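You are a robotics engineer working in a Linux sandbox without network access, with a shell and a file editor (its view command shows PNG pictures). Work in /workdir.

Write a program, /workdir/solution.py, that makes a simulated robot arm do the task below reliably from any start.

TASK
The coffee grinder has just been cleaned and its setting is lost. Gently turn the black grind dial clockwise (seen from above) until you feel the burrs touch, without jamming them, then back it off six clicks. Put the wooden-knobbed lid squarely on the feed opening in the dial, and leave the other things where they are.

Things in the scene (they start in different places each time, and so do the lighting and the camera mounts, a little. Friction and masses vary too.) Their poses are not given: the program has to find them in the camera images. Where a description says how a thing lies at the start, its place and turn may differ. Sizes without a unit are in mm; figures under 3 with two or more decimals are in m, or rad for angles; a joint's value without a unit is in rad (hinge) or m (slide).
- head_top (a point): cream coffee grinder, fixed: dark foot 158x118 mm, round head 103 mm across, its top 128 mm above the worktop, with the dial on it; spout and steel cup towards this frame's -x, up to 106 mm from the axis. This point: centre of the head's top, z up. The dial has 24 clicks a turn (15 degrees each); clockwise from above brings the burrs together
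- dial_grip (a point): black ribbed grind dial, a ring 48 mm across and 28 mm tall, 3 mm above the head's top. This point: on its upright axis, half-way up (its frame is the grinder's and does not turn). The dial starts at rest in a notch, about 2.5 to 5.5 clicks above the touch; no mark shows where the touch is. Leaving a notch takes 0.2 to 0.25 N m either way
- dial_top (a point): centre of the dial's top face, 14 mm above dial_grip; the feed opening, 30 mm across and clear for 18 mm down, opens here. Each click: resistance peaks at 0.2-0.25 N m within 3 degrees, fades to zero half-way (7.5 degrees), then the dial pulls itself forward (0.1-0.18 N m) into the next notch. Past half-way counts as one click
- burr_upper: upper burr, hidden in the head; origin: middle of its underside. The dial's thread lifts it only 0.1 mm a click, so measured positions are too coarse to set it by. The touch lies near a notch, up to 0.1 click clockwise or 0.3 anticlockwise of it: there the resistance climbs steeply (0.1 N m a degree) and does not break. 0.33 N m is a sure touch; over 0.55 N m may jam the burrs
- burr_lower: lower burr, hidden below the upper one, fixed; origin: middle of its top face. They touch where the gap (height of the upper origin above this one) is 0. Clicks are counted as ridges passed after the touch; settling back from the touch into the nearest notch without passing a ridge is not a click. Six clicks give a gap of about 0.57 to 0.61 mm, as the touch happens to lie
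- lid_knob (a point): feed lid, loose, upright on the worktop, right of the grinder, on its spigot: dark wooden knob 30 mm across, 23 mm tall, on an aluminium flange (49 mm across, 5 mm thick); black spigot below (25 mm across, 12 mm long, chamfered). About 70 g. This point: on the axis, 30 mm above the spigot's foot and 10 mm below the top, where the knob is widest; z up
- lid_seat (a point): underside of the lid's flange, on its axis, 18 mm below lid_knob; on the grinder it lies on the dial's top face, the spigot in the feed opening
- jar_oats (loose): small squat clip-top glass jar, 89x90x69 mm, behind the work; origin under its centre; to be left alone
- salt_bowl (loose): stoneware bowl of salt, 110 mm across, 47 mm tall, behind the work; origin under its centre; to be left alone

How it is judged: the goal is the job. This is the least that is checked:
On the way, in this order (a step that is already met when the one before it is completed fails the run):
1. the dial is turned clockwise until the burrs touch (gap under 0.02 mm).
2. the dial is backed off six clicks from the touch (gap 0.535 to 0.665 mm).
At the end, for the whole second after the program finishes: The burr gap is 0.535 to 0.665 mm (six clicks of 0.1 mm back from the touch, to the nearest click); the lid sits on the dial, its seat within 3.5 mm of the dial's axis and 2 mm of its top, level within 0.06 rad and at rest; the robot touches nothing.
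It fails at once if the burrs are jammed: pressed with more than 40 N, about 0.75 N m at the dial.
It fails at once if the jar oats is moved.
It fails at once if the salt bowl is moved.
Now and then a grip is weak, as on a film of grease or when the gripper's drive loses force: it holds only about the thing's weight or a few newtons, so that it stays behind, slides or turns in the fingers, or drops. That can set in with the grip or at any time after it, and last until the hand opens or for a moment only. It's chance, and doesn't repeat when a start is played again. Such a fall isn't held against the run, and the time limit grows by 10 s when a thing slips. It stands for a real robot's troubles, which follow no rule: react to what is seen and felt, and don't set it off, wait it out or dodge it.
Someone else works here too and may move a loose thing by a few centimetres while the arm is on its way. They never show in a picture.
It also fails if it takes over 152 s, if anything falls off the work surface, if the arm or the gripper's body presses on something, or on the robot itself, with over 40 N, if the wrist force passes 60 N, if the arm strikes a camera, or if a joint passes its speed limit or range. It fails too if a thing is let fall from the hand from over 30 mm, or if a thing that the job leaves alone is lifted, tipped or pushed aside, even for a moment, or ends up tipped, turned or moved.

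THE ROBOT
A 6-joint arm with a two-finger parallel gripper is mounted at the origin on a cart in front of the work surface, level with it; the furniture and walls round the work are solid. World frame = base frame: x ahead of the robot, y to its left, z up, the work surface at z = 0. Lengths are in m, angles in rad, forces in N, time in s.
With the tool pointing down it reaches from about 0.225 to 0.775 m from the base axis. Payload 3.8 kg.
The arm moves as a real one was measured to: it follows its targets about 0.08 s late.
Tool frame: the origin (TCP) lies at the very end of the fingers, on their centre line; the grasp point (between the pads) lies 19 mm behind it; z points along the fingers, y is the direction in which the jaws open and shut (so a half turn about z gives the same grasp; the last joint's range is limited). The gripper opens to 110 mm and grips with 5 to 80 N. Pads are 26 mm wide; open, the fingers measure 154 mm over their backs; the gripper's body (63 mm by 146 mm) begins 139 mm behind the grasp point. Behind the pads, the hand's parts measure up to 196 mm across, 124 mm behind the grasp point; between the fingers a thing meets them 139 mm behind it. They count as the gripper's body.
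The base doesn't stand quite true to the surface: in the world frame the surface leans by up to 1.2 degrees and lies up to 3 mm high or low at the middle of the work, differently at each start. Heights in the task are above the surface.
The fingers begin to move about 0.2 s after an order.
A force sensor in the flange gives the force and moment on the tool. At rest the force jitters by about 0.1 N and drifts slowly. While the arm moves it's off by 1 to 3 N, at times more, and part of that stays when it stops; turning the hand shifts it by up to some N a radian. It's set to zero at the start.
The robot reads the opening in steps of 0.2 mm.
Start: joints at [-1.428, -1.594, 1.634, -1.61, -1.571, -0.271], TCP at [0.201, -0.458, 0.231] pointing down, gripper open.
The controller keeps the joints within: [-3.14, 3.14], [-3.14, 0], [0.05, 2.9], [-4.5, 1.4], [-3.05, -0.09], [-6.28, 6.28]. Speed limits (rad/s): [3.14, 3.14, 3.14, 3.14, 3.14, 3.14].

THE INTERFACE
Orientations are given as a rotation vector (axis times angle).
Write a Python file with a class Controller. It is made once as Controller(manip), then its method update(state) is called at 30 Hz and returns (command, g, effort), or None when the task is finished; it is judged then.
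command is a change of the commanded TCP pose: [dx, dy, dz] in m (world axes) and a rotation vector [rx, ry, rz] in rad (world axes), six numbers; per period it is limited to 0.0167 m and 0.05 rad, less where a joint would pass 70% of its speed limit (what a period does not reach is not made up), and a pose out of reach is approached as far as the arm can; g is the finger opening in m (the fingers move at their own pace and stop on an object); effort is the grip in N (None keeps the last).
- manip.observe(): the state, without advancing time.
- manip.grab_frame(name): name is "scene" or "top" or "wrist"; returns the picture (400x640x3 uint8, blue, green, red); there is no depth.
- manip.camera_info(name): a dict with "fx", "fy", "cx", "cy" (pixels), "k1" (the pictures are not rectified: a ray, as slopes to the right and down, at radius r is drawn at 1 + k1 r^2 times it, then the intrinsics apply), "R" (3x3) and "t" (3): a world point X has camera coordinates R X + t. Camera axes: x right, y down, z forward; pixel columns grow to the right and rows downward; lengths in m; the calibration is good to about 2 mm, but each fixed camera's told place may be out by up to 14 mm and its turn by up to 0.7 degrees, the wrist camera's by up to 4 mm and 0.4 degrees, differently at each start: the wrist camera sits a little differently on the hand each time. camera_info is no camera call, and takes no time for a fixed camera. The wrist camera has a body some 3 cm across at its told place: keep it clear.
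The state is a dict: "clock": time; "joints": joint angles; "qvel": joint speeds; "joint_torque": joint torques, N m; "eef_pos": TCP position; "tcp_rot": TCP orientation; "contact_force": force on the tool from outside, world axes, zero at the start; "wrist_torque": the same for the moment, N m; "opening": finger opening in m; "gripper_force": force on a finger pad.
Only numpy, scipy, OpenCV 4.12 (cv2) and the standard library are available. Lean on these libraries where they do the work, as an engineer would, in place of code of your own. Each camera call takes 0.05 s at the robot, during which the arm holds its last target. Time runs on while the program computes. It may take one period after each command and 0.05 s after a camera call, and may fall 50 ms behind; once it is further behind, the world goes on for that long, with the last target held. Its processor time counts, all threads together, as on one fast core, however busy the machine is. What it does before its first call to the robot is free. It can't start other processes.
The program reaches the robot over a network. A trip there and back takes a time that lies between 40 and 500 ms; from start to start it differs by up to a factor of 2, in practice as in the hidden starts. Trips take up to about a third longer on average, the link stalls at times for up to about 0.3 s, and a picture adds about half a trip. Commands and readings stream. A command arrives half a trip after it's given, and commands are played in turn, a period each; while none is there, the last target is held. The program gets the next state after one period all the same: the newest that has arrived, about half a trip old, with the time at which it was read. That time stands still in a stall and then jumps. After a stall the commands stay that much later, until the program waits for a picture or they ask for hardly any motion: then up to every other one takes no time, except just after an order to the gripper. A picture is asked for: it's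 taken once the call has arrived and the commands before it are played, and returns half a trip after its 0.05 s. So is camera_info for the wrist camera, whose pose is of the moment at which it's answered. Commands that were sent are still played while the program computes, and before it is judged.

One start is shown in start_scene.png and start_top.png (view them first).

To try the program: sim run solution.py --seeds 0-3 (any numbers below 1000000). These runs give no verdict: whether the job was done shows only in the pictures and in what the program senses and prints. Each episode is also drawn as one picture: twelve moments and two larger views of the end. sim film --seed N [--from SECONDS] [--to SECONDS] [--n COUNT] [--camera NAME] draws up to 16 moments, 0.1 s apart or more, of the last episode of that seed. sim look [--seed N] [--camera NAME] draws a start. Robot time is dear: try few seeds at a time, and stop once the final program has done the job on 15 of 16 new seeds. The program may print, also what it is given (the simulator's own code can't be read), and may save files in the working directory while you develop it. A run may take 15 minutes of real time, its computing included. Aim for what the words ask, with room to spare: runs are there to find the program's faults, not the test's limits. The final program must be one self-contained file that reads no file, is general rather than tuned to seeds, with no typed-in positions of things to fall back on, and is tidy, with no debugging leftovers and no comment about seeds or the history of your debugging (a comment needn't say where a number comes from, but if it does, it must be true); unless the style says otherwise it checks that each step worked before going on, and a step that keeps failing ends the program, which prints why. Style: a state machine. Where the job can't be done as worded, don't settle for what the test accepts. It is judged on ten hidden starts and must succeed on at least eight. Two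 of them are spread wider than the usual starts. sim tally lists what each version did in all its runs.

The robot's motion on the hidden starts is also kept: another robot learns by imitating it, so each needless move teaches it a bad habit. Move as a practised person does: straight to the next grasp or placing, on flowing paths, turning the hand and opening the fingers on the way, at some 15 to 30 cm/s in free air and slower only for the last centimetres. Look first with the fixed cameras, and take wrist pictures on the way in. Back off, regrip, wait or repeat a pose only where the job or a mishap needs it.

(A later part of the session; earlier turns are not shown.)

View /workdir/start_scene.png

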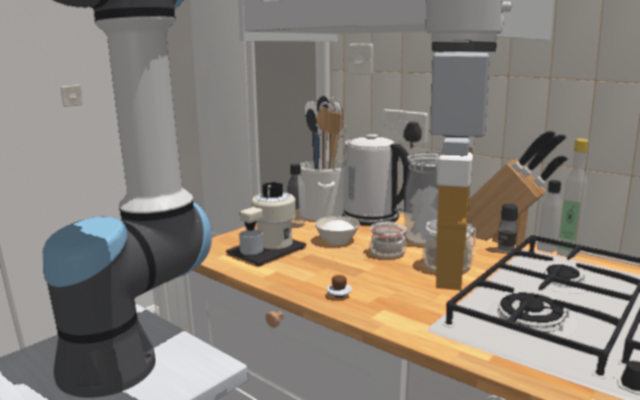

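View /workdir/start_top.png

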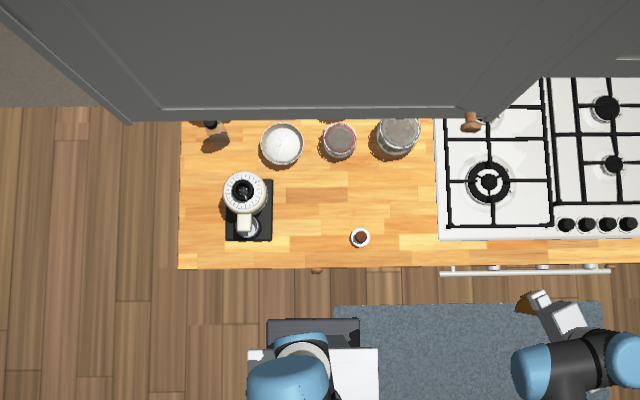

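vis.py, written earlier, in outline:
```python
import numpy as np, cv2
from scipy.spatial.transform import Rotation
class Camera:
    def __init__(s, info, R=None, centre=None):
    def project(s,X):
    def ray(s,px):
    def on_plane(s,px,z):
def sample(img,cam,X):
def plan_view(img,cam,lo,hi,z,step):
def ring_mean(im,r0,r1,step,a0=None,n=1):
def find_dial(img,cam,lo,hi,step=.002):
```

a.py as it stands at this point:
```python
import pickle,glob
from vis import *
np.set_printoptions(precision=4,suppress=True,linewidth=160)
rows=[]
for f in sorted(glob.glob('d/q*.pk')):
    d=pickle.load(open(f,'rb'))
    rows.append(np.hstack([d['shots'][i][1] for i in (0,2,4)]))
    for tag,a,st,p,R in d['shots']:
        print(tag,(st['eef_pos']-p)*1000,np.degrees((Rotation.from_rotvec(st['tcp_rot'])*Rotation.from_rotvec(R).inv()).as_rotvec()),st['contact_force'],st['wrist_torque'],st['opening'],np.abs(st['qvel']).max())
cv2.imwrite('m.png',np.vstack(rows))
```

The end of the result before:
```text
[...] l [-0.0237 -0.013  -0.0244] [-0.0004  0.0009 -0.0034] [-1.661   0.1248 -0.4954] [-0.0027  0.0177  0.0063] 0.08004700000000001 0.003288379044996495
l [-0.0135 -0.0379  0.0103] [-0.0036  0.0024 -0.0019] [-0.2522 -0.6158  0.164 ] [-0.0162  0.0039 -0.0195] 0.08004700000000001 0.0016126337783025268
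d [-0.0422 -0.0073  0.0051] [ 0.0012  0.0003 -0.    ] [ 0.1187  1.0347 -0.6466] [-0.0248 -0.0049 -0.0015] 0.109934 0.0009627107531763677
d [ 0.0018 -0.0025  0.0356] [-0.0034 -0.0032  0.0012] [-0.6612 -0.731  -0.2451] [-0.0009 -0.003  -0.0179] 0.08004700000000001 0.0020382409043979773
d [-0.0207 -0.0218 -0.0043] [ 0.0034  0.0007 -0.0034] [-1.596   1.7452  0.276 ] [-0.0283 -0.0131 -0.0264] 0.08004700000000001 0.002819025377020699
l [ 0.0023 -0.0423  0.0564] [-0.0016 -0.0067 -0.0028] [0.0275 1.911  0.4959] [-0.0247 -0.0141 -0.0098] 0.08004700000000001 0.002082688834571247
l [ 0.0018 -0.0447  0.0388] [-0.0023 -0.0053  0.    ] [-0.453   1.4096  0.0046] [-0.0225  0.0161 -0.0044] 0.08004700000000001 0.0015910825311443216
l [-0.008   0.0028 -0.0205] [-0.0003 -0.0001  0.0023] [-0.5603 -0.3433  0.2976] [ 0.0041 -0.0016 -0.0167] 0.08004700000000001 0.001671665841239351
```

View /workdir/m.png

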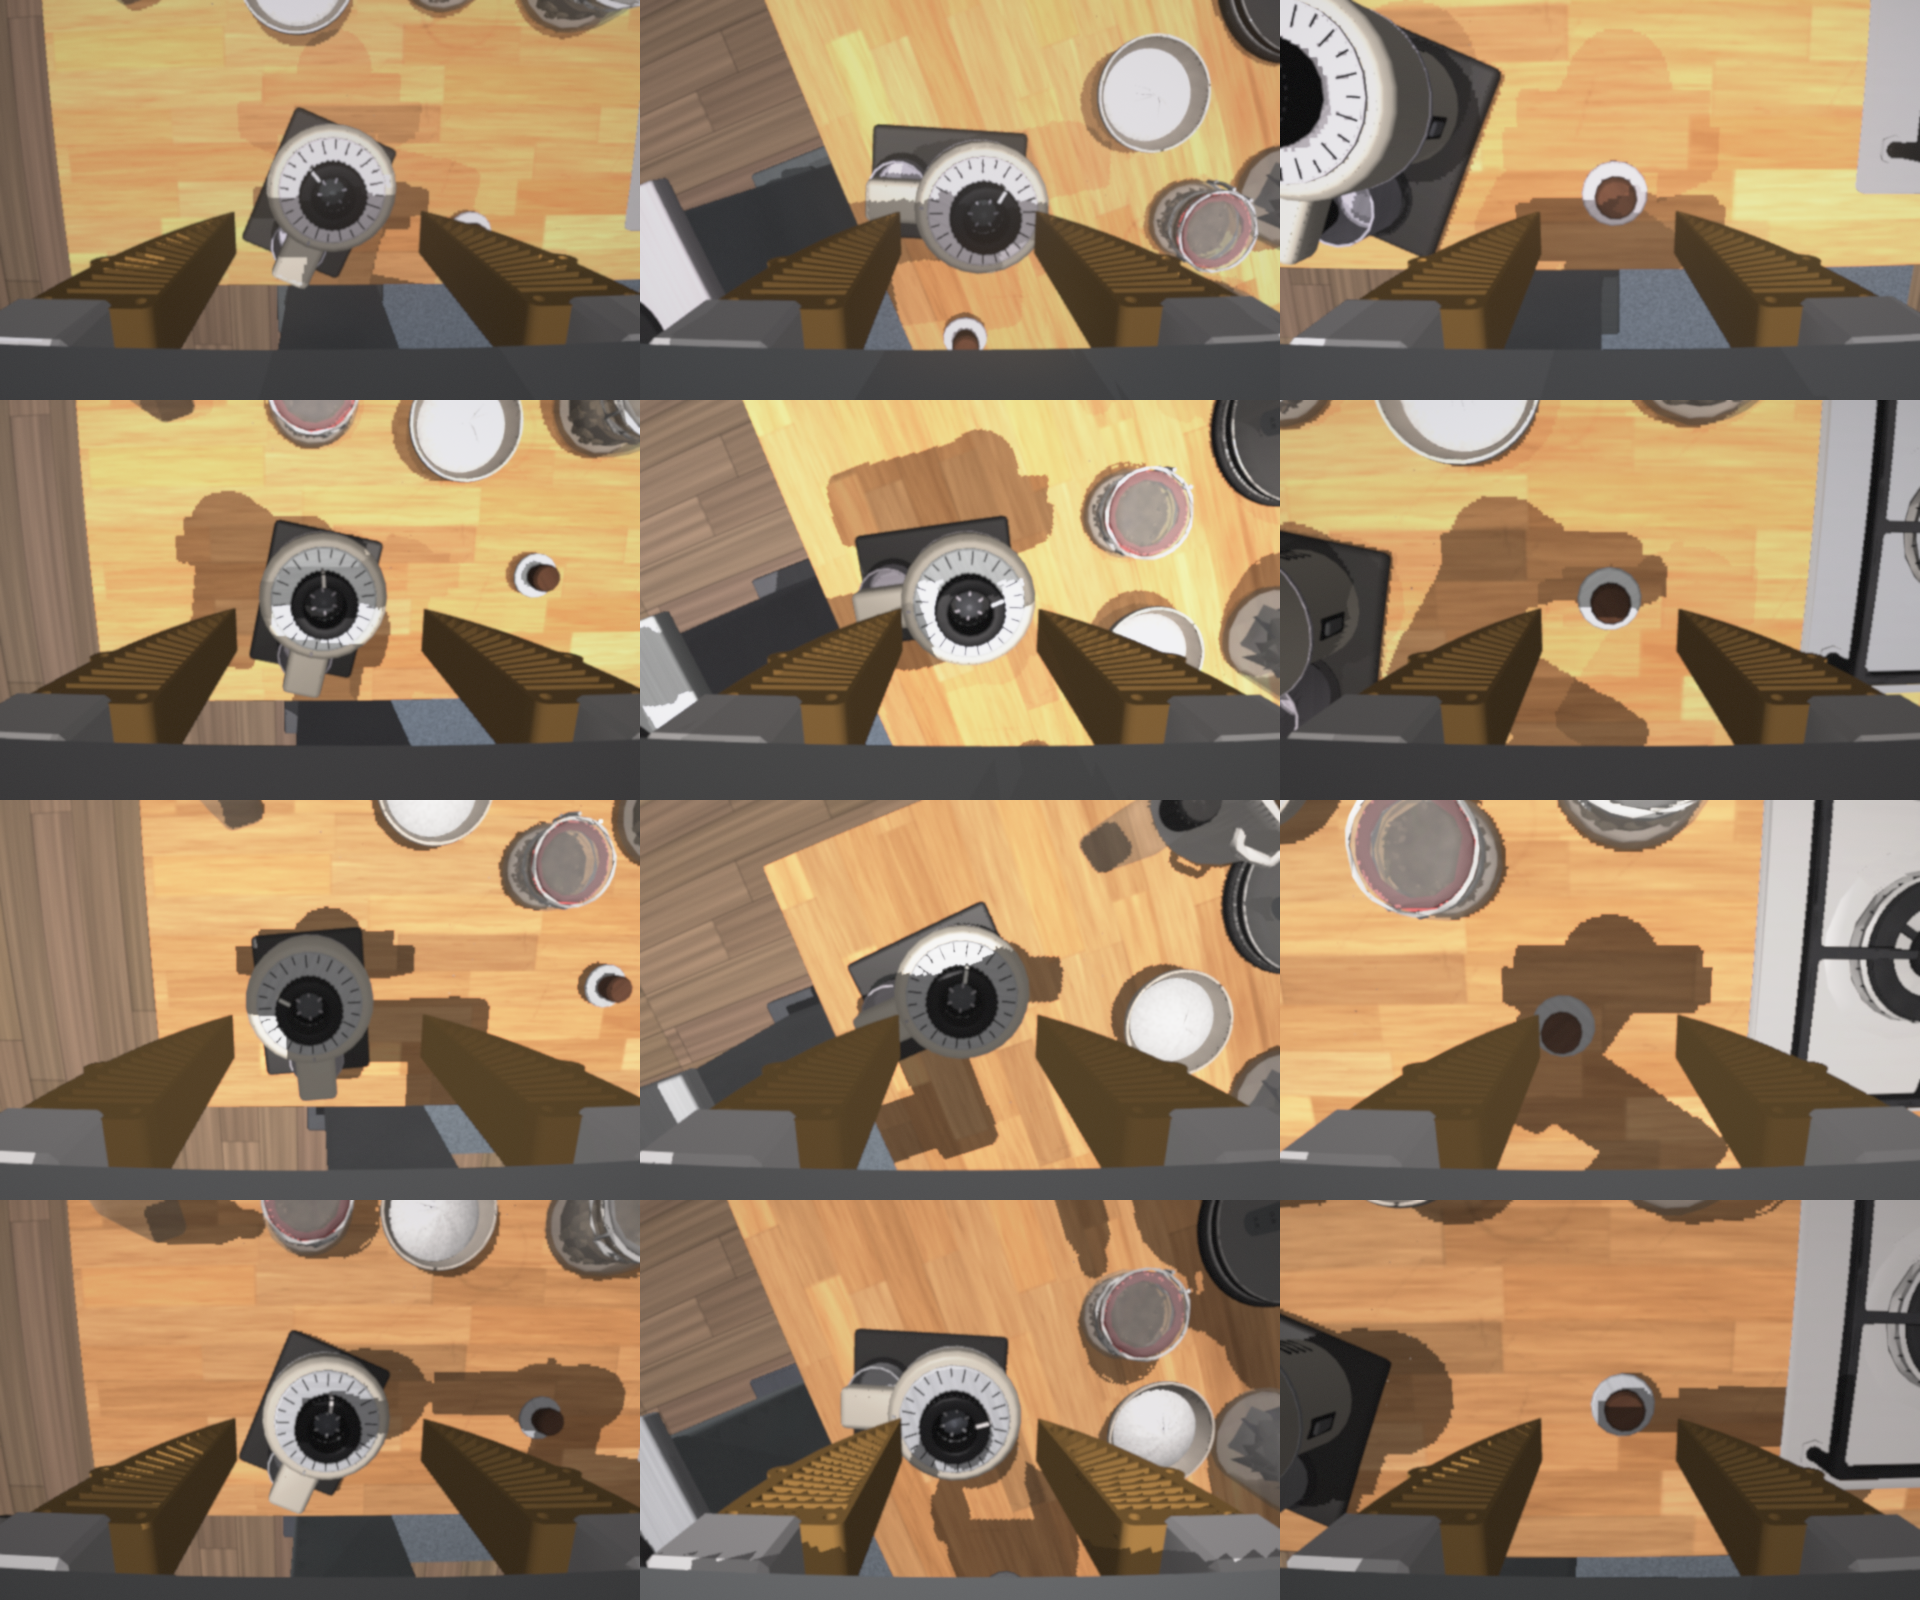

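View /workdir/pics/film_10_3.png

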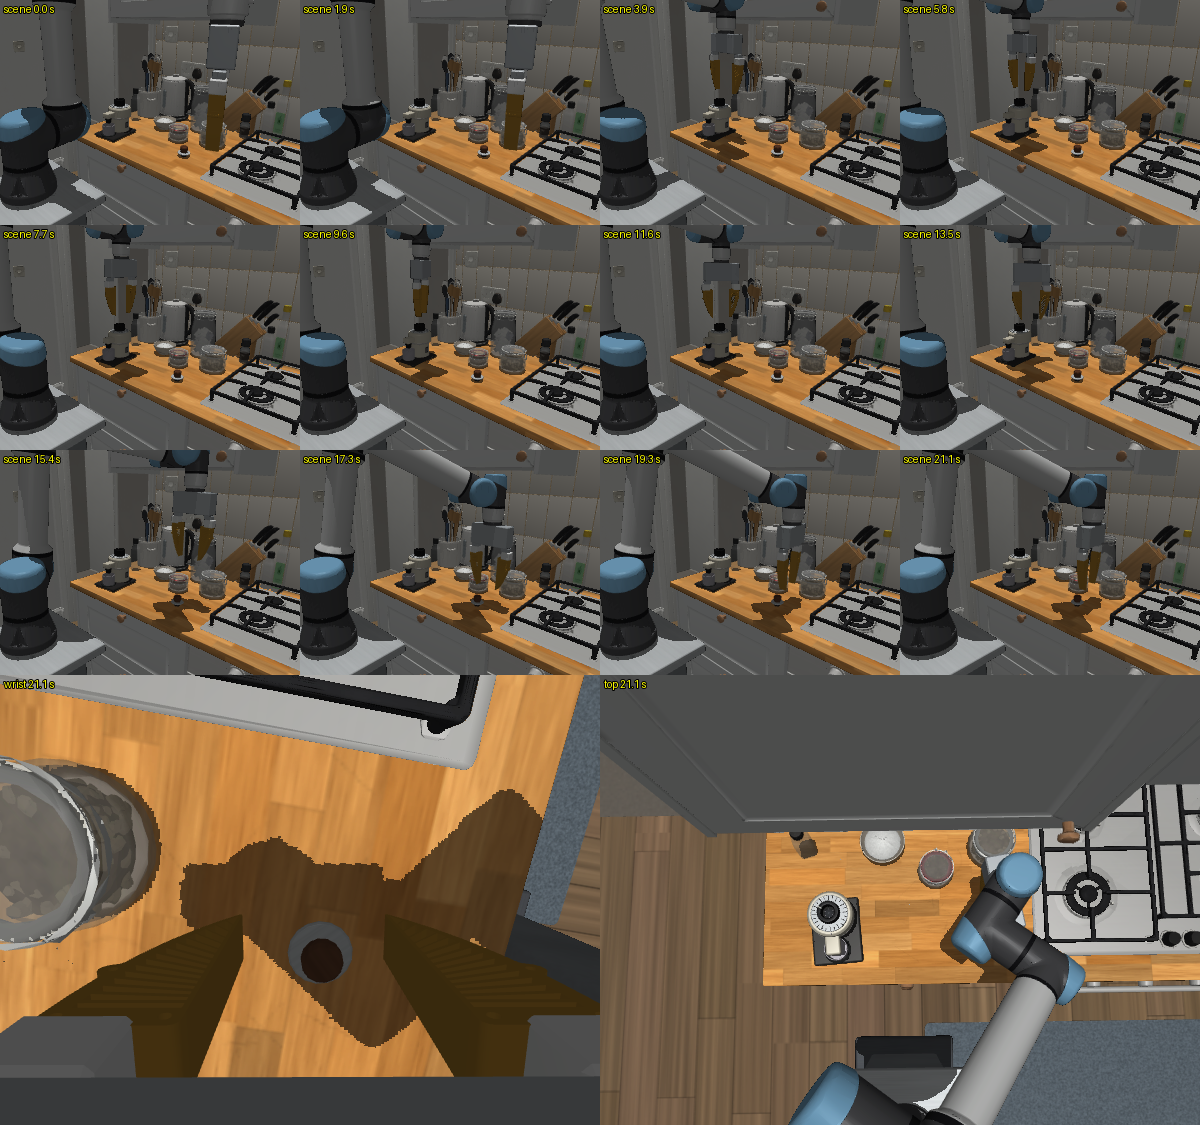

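```bash
cd /workdir; python3 -c "import matplotlib; print(matplotlib.__version__)"; cat > plot.py <<'E'
import numpy as np,cv2
COL=[(0,0,220),(0,160,0),(220,0,0),(0,0,0),(200,0,200),(0,160,200)]
def plot(series,title='',W=640,H=300,ylim=None):
    im=np.full((H,W,3),255,np.uint8)
    xs=np.concatenate([s[0] for s in series]);ys=np.concatenate([s[1] for s in series])
    x0,x1=xs.min(),xs.max()+1e-9;y0,y1=ylim or (ys.min(),ys.max()+1e-9)
    fx=lambda x:(50+(x-x0)/(x1-x0)*(W-60));fy=lambda y:(H-20-(y-y0)/(y1-y0)*(H-40))
    def ticks(a,b,n):
        s=10**np.floor(np.log10((b-a)/n));s*=[m for m in(1,2,5,10) if (b-a)/(s*m)<=n][0];return np.arange(np.ceil(a/s)*s,b,s)
    for t in ticks(x0,x1,W//60): cv2.line(im,(int(fx(t)),20),(int(fx(t)),H-20),(225,)*3);cv2.putText(im,f'{t:.4g}',(int(fx(t))-10,H-5),0,.4,(0,0,0))
    for t in ticks(y0,y1,10): cv2.line(im,(50,int(fy(t))),(W-10,int(fy(t))),(225,)*3);cv2.putText(im,f'{round(t,6):.4g}',(2,int(fy(t))+4),0,.4,(0,0,0))
    for i,s in enumerate(series): cv2.polylines(im,[np.c_[fx(np.array(s[0])),fy(np.array(s[1]))].astype(np.int32)],False,COL[i%6],1,cv2.LINE_AA)
    cv2.putText(im,title,(60,14),0,.5,(0,0,0));return im
E
cat > a.py <<'E'
import pickle,glob
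from vis import *
from plot import plot
rows=[];Z=[]
for f in sorted(glob.glob('d/q*.pk')):
    d=pickle.load(open(f,'rb')); L=[l[0] for l in d['log']]
    R=Rotation.from_rotvec([s['tcp_rot'] for s in L]);M=R.as_matrix();yaw=np.degrees(np.unwrap(np.arctan2(M[:,1,0],M[:,0,0])))
    F=R.inv().apply([s['contact_force'] for s in L]);T=R.inv().apply([s['wrist_torque'] for s in L]);t=np.array([s['clock'] for s in L])
    rows.append(np.hstack([plot([(yaw,F[:,i]) for i in range(3)],'F tool vs yaw'),plot([(yaw,T[:,i]) for i in range(3)],'T tool vs yaw'),plot([(t,T[:,2]),(t,(yaw-113)/1000)],'Tz vs t')]))
    Z.append(np.hstack([cv2.resize(d['shots'][i][1][120:280,240:400],None,fx=3,fy=3,interpolation=cv2.INTER_CUBIC) for i in (0,1,2,4)]))
    print(np.round(np.diff(t)[:60],3))
cv2.imwrite('m.png',np.vstack(rows));cv2.imwrite('w.png',np.vstack(Z))
E
python3 a.py
```

View /workdir/m.png

View /workdir/w.png

```text
[0.9   0.025 0.033 0.033 0.025 0.    0.025 0.033 0.033 0.083 0.042 0.033
 0.008 0.    0.083 0.033 0.042 0.033 0.033 0.025 0.025 0.033 0.033 0.033
 0.033 0.033 0.05  0.033 0.033 0.    0.    0.017 0.033 0.033 0.117 0.008
 0.025 0.033 0.033 0.05  0.033 0.025 0.033 0.033 0.033 0.05  0.033 0.025
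 0.    0.025 0.033 0.033 0.092 0.033 0.033 0.033 0.025 0.017 0.033 0.033]
[1.458 0.033 0.033 0.033 0.033 0.017 0.033 0.033 0.033 0.033 0.017 0.025
 0.033 0.033 0.033 0.05  0.033 0.017 0.05  0.033 0.025 0.033 0.033 0.033
 0.033 0.042 0.033 0.033 0.033 0.05  0.033 0.033 0.033 0.033 0.008 0.025
 0.033 0.033 0.033 0.033 0.033 0.033 0.033 0.033 0.033 0.033 0.033 0.033
 0.033 0.025 0.033 0.033 0.033 0.033 0.083 0.033 0.033 0.033 0.    0.033]
[1.083 0.033 0.042 0.033 0.033 0.025 0.    0.025 0.033 0.033 0.033 0.067
 0.033 0.058 0.033 0.033 0.033 0.033 0.033 0.033 0.042 0.033 0.033 0.033
 0.017 0.033 0.033 0.033 0.042 0.033 0.033 0.025 0.033 0.033 0.033 0.025
 0.017 0.033 0.033 0.033 0.075 0.033 0.025 0.033 0.033 0.033 0.033 0.033
 0.033 0.033 0.017 0.017 0.033 0.033 0.033 0.067 0.033 0.033 0.025 0.033]
[1.233 0.033 0.033 0.033 0.033 0.033 0.033 0.033 0.033 0.033 0.033 0.033
 0.033 0.042 0.033 0.033 0.033 0.025 0.033 0.033 0.033 0.033 0.008 0.
 0.017 0.033 0.033 0.033 0.033 0.133 0.017 0.033 0.033 0.033 0.033 0.042
 0.033 0.033 0.033 0.042 0.033 0.033 0.033 0.033 0.    0.    0.025 0.033
 0.033 0.033 0.083 0.033 0.033 0.025 0.033 0.033 0.033 0.033 0.042 0.033]
Traceback (most recent call last):
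  File "<string>", line 1, in <module>
    import matplotlib; print(matplotlib.__version__)
    ^^^^^^^^^^^^^^^^^
ModuleNotFoundError: No module named 'matplotlib'
```

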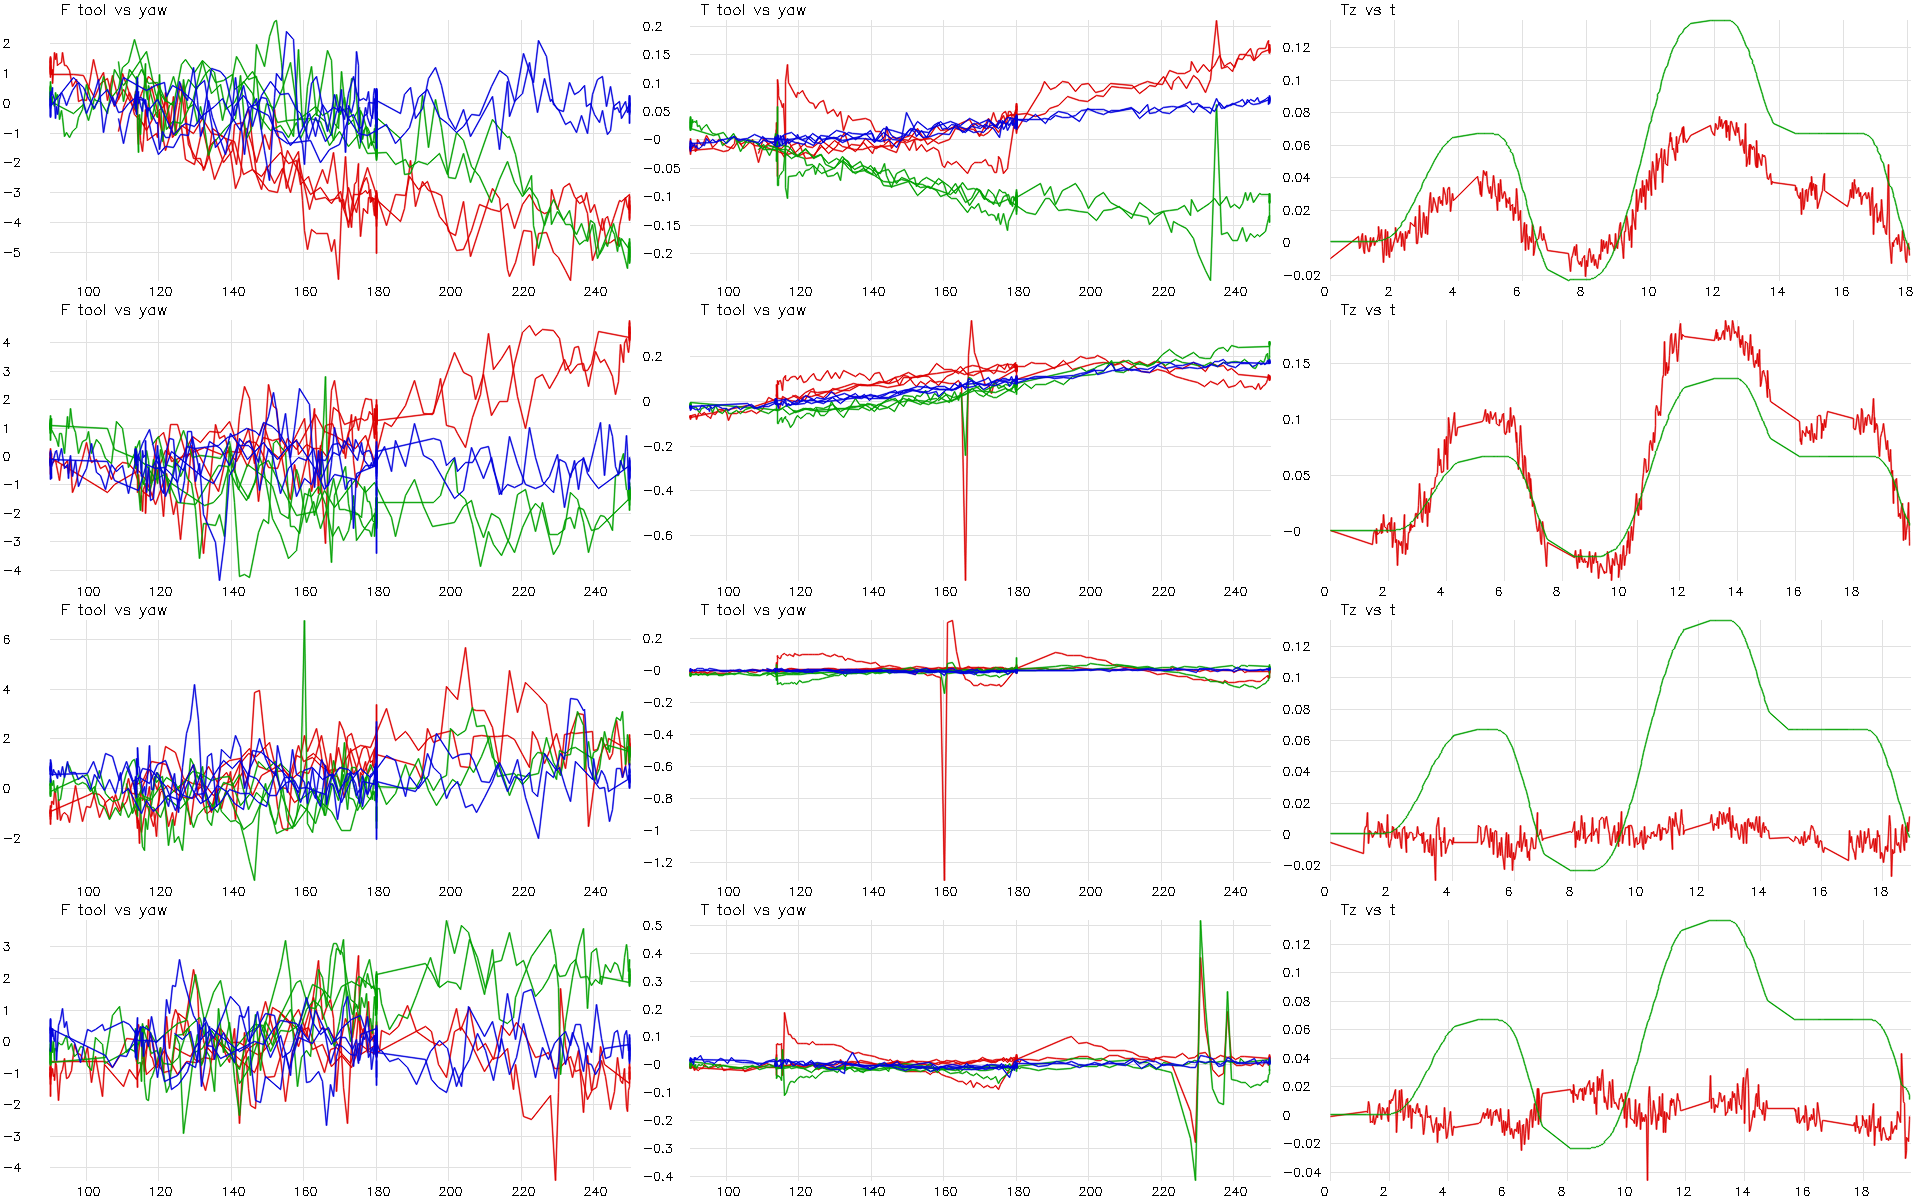

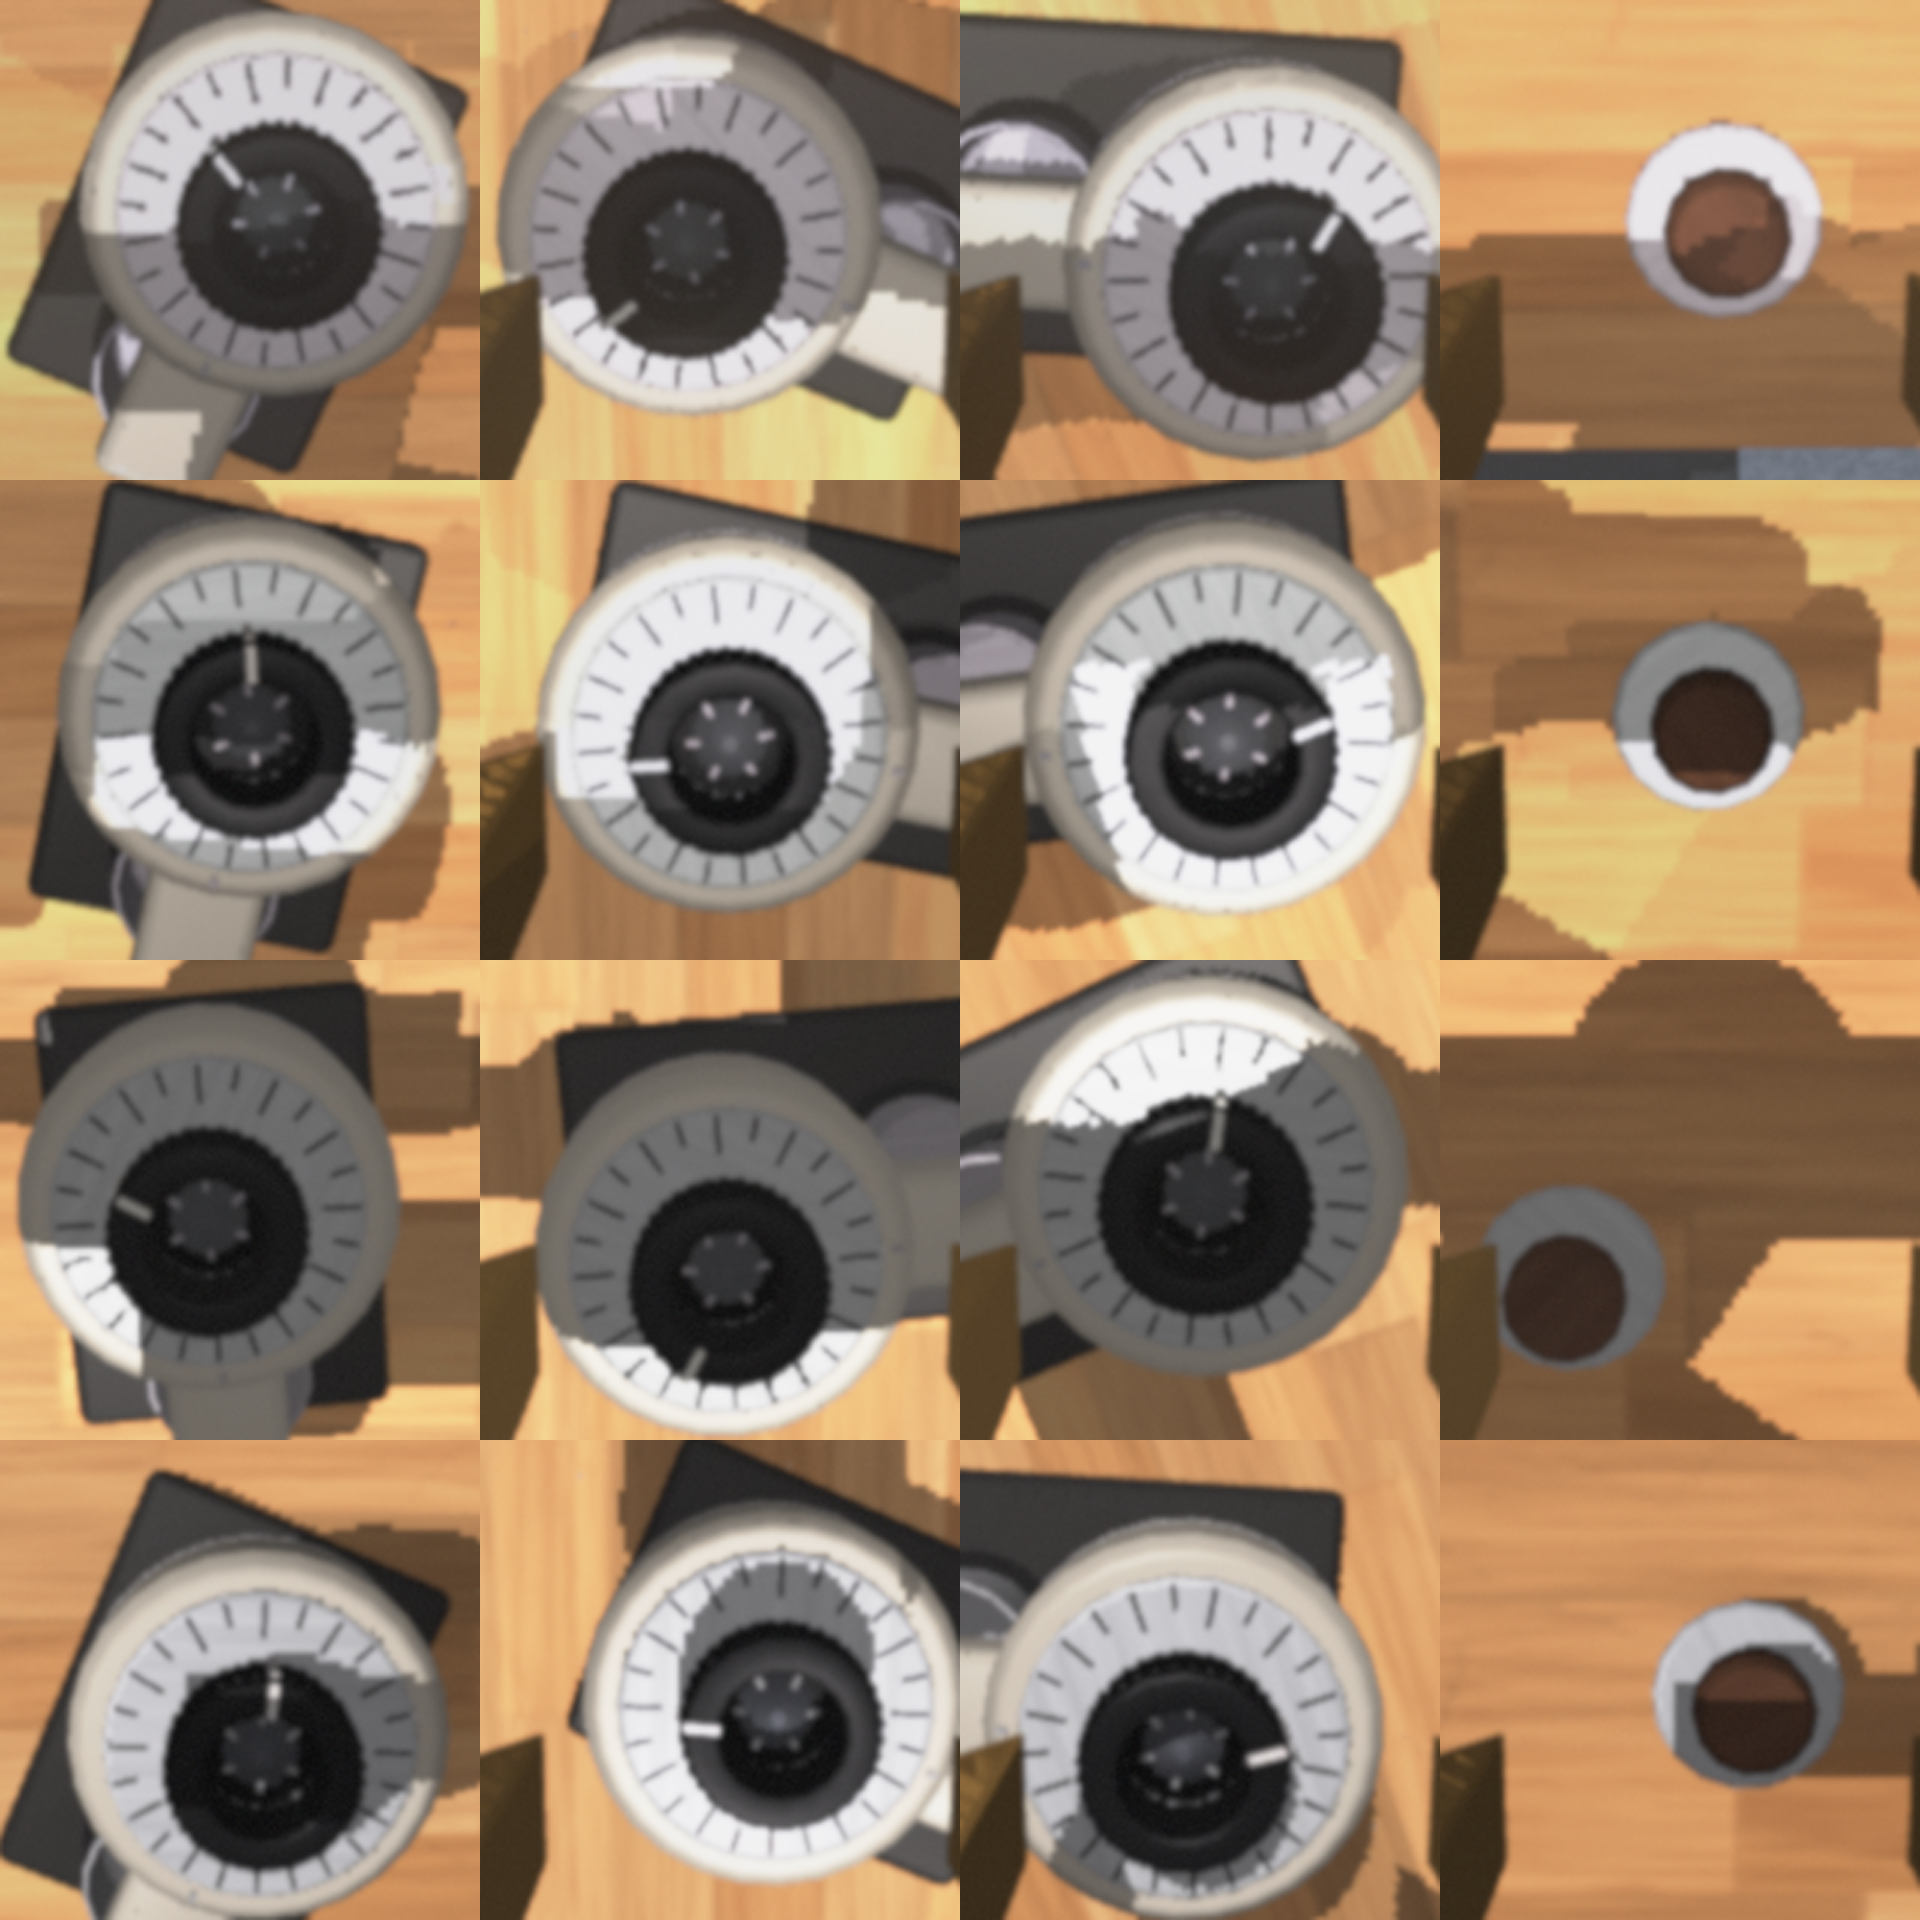

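```bash
cd /workdir; cat >> vis.py <<'E'
from scipy.optimize import least_squares
from scipy.ndimage import gaussian_filter1d
def edge_points(chan,cam,X,N,reach,n=41):
    """strongest rise of chan along N through X"""
    s=np.linspace(-reach,reach,n)
    P=X[:,None]+s[None,:,None]*N[:,None]
    prof=sample(chan,cam,P)
    g=gaussian_filter1d(prof,.0004/(s[1]-s[0]),axis=1,order=1,mode='nearest')
    k=np.clip(g.argmax(1),1,n-2);i=np.arange(len(X))
    a,b,c=g[i,k-1],g[i,k],g[i,k+1]
    off=np.clip(.5*(a-c)/np.minimum(a-2*b+c,-1e-6),-1,1)
    E=X+(s[k]+off*(s[1]-s[0]))[:,None]*N
    return cam.project(E),b/(s[1]-s[0])*.001
def outline(cam,p,r,z0,z1,n=72):
    a=np.arange(n)*2*np.pi/n;N=np.c_[np.cos(a),np.sin(a),0*a]
    facing=N[:,:2]@(cam.centre-p)[:2]>r
    return np.c_[r*N[:,:2],np.where(facing,z0,z1)],N
def mount(wi,st):
    c=Camera(wi);R=Rotation.from_rotvec(st['tcp_rot']).as_matrix()
    return Camera(wi,c.R@R,R.T@(c.centre-st['eef_pos']))
def world(wi,m,st):
    R=Rotation.from_rotvec(st['tcp_rot']).as_matrix()
    return Camera(wi,m.R@R.T,st['eef_pos']+R@m.centre)
def fit_parts(cam,p,parts,zsig=.02):
    z=p[2]
    for reach in (.005,.003,.002):
        O=[];PX=[];RR=[]
        for chan,r,z0,z1 in parts:
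            o,N=outline(cam,p,r,z0,z1);px,g=edge_points(chan,cam,p+o,N,reach)
            ok=g>4
            O.append(o[ok]);PX.append(px[ok])
        O=np.vstack(O);PX=np.vstack(PX);rays=cam.ray(PX);RR=np.hypot(O[:,0],O[:,1])
        def res(q):
            X=cam.centre+rays*((q[2]+O[:,2]-cam.centre[2])/rays[:,2])[:,None]
            return np.hypot(*(X-q)[:,:2].T)-RR
        p=least_squares(lambda q:np.r_[res(q),(q[2]-z)/zsig*.0003],p,loss='cauchy',f_scale=.0003,x_scale=.001).x
    return p,res(p),O,PX
E
cat > a.py <<'E'
import pickle,glob
from vis import *
np.set_printoptions(precision=2,suppress=True,linewidth=160)
V=[];GT={}
for f in sorted(glob.glob('d/q*.pk')):
    d=pickle.load(open(f,'rb'));wi=d['wi'];m=mount(wi,d['s0']);print(f,m.centre*1000)
    P=[];Rs=[]
    for tag,img,st,_,_ in d['shots']:
        c=world(wi,m,st);I=img.astype(np.float32)
        if tag=='d':
            p=find_dial(img,c,d['D'][:2]-.08,d['D'][:2]+.08,.001)[0];p[2]=.159
            p,r,O,PX=fit_parts(c,p,[(I.mean(2),.024,-.028,0)])
            P.append(p);Rs.append(Rotation.from_rotvec(st['tcp_rot']).as_matrix())
        else:
            p=find_lid(img,c,d['L'][:2]-.07,d['L'][:2]+.07,.001)[0];p[2]=.03
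            pale=I[...,0]-.45*I[...,2]
            p1,r1,_,_=fit_parts(c,p,[(-pale,.0245,-.018,-.013)])
            p2,r2,_,_=fit_parts(c,p,[(pale,.015,0,0)])
            p,r,O,PX=fit_parts(c,p,[(-pale,.0245,-.018,-.013),(pale,.015,0,0)])
            print('      fl',p1*1000,'knob',p2*1000)
        print(tag,p*1000,np.median(np.abs(r))*1000,len(r),(np.abs(r)<.0005).mean())
        v=cv2.resize(img[120:280,240:400],None,fx=2,fy=2,interpolation=cv2.INTER_CUBIC)
        for q in PX: cv2.circle(v,tuple(np.round((q-[240,120]+.5)*2-.5).astype(int).tolist()),1,(0,255,0),-1)
        V.append(v)
    A=np.vstack([np.c_[np.eye(2),R[:2,:2]] for R in Rs]);b=np.concatenate([p[:2] for p in P]);x=np.linalg.lstsq(A,b,rcond=None)[0]
    print('true',x[:2]*1000,'err in tool',x[2:]*1000,'res',(A@x-b)*1000)
cv2.imwrite('m.png',np.vstack([np.hstack(V[i:i+6]) for i in range(0,24,6)]))
# finger back-projection
W=[]
for k in range(3):
  d=pickle.load(open(f'd/p{k}.pk','rb'));m=mount(d['wrist_i'],d['state'])
  for sg in(-1,1):
    x,z=np.meshgrid(np.arange(-.03,.03,.0002),np.arange(.02,-.1,-.0002),indexing='ij')
    v=sample(d['wrist'],m,np.dstack([x,0*x+sg*.055,z]));v=cv2.convertScaleAbs(v,alpha=1.6)
    v[85]=v[215]=(0,255,0);v[:,100]=(0,255,0);W.append(v)
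cv2.imwrite('w.png',np.vstack([np.hstack(W[i:i+2]) for i in range(0,6,2)]))
E
python3 a.py
```

View /workdir/m.png

View /workdir/w.png

```text
d/q468_34.pk [ -66.24    7.19 -220.41]
d [480.47  27.75 152.59] 0.25909565304689863 72 0.7916666666666666
d [479.65  28.44 152.47] 0.22688856025332438 72 0.8055555555555556
d [481.13  28.03 151.97] 0.19583450031558647 72 0.7916666666666666
      fl [ 411.59 -128.48   22.69] knob [ 410.85 -128.68   19.58]
l [ 411.31 -128.53   21.78] 0.16736132740302526 144 0.9652777777777778
      fl [ 412.08 -128.16   23.36] knob [ 413.05 -127.92   30.71]
l [ 412.19 -128.15   24.17] 0.1706659229874924 144 0.8472222222222222
      fl [ 411.21 -127.06   23.69] knob [ 411.62 -127.81   31.79]
l [ 411.33 -127.04   24.71] 0.1989675507128091 144 0.7847222222222222
true [480.45  28.4 ] err in tool [ 0.04 -0.74] res [-0.06 -0.09  0.06  0.01 -0.    0.08]
d/q492_74.pk [ -66.23    7.22 -220.45]
d [496.81  73.83 150.13] 0.1795000393983899 72 0.8055555555555556
d [492.5   73.77 149.1 ] 0.24510496576226476 72 0.75
d [496.95  76.83 150.19] 0.21746635710684012 72 0.8194444444444444
      fl [ 499.3  -160.93   14.54] knob [ 498.32 -161.35   11.03]
l [ 498.95 -161.06   13.56] 0.240292225951717 144 0.8888888888888888
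      fl [ 499.54 -160.43   15.55] knob [ 500.4  -160.52   23.26]
l [ 499.46 -160.53   15.72] 0.1751819500501288 144 0.8194444444444444
      fl [ 495.79 -160.36   15.82] knob [ 496.27 -161.59   23.99]
l [ 495.86 -160.49   16.85] 0.16912497175276905 144 0.8472222222222222
true [494.55  75.72] err in tool [-2.02 -1.94] res [-0.23 -0.04  0.11 -0.08  0.12  0.12]
d/q498_146.pk [ -66.23    7.19 -220.43]
d [498.38 157.1  150.76] 0.2175314391967536 72 0.8055555555555556
d [498.69 159.61 147.7 ] 0.3275034608353732 72 0.6666666666666666
d [499.77 157.21 153.17] 0.16287480049484437 72 0.8333333333333334
      fl [ 492.99 -171.17   19.13] knob [ 493.18 -171.4    24.05]
l [ 492.84 -171.2    19.55] 0.24238301132113726 144 0.7916666666666666
      fl [ 493.09 -170.92   18.91] knob [ 496.44 -171.95   34.11]
l [ 493.13 -170.99   19.29] 0.198042947356045 134 0.7686567164179104
      fl [ 493.4  -168.9    19.82] knob [ 494.88 -174.29   36.83]
l [ 493.42 -169.38   21.06] 0.2734199777964744 144 0.6805555555555556
true [499.45 158.35] err in tool [ 1.1 -0.9] res [-0.02  0.35 -0.14 -0.15  0.16 -0.2 ]
d/q506_64.pk [ -66.23    7.21 -220.42]
d [491.92  61.22 149.65] 0.22835080885422882 72 0.7916666666666666
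d [493.96  67.35 149.31] 0.17124784595897932 72 0.8194444444444444
d [496.14  58.08 149.6 ] 0.2286795986268398 72 0.7777777777777778
      fl [ 465.54 -180.53   15.53] knob [ 465.97 -180.7    20.61]
l [ 465.47 -180.61   16.19] 0.28727363331534744 144 0.7986111111111112
      fl [ 482.74 -189.01   16.84] knob [ 484.26 -188.49   27.52]
l [ 482.82 -188.95   17.84] 0.24189080519813108 144 0.7361111111111112
      fl [ 484.1  -183.17   17.8 ] knob [ 484.33 -183.89   24.1 ]
l [ 484.11 -183.21   18.36] 0.16499637363589192 144 0.8263888888888888
true [495.98  62.96] err in tool [ 4.33 -1.86] res [-0.27 -0.12  0.16 -0.06  0.11  0.18]
```

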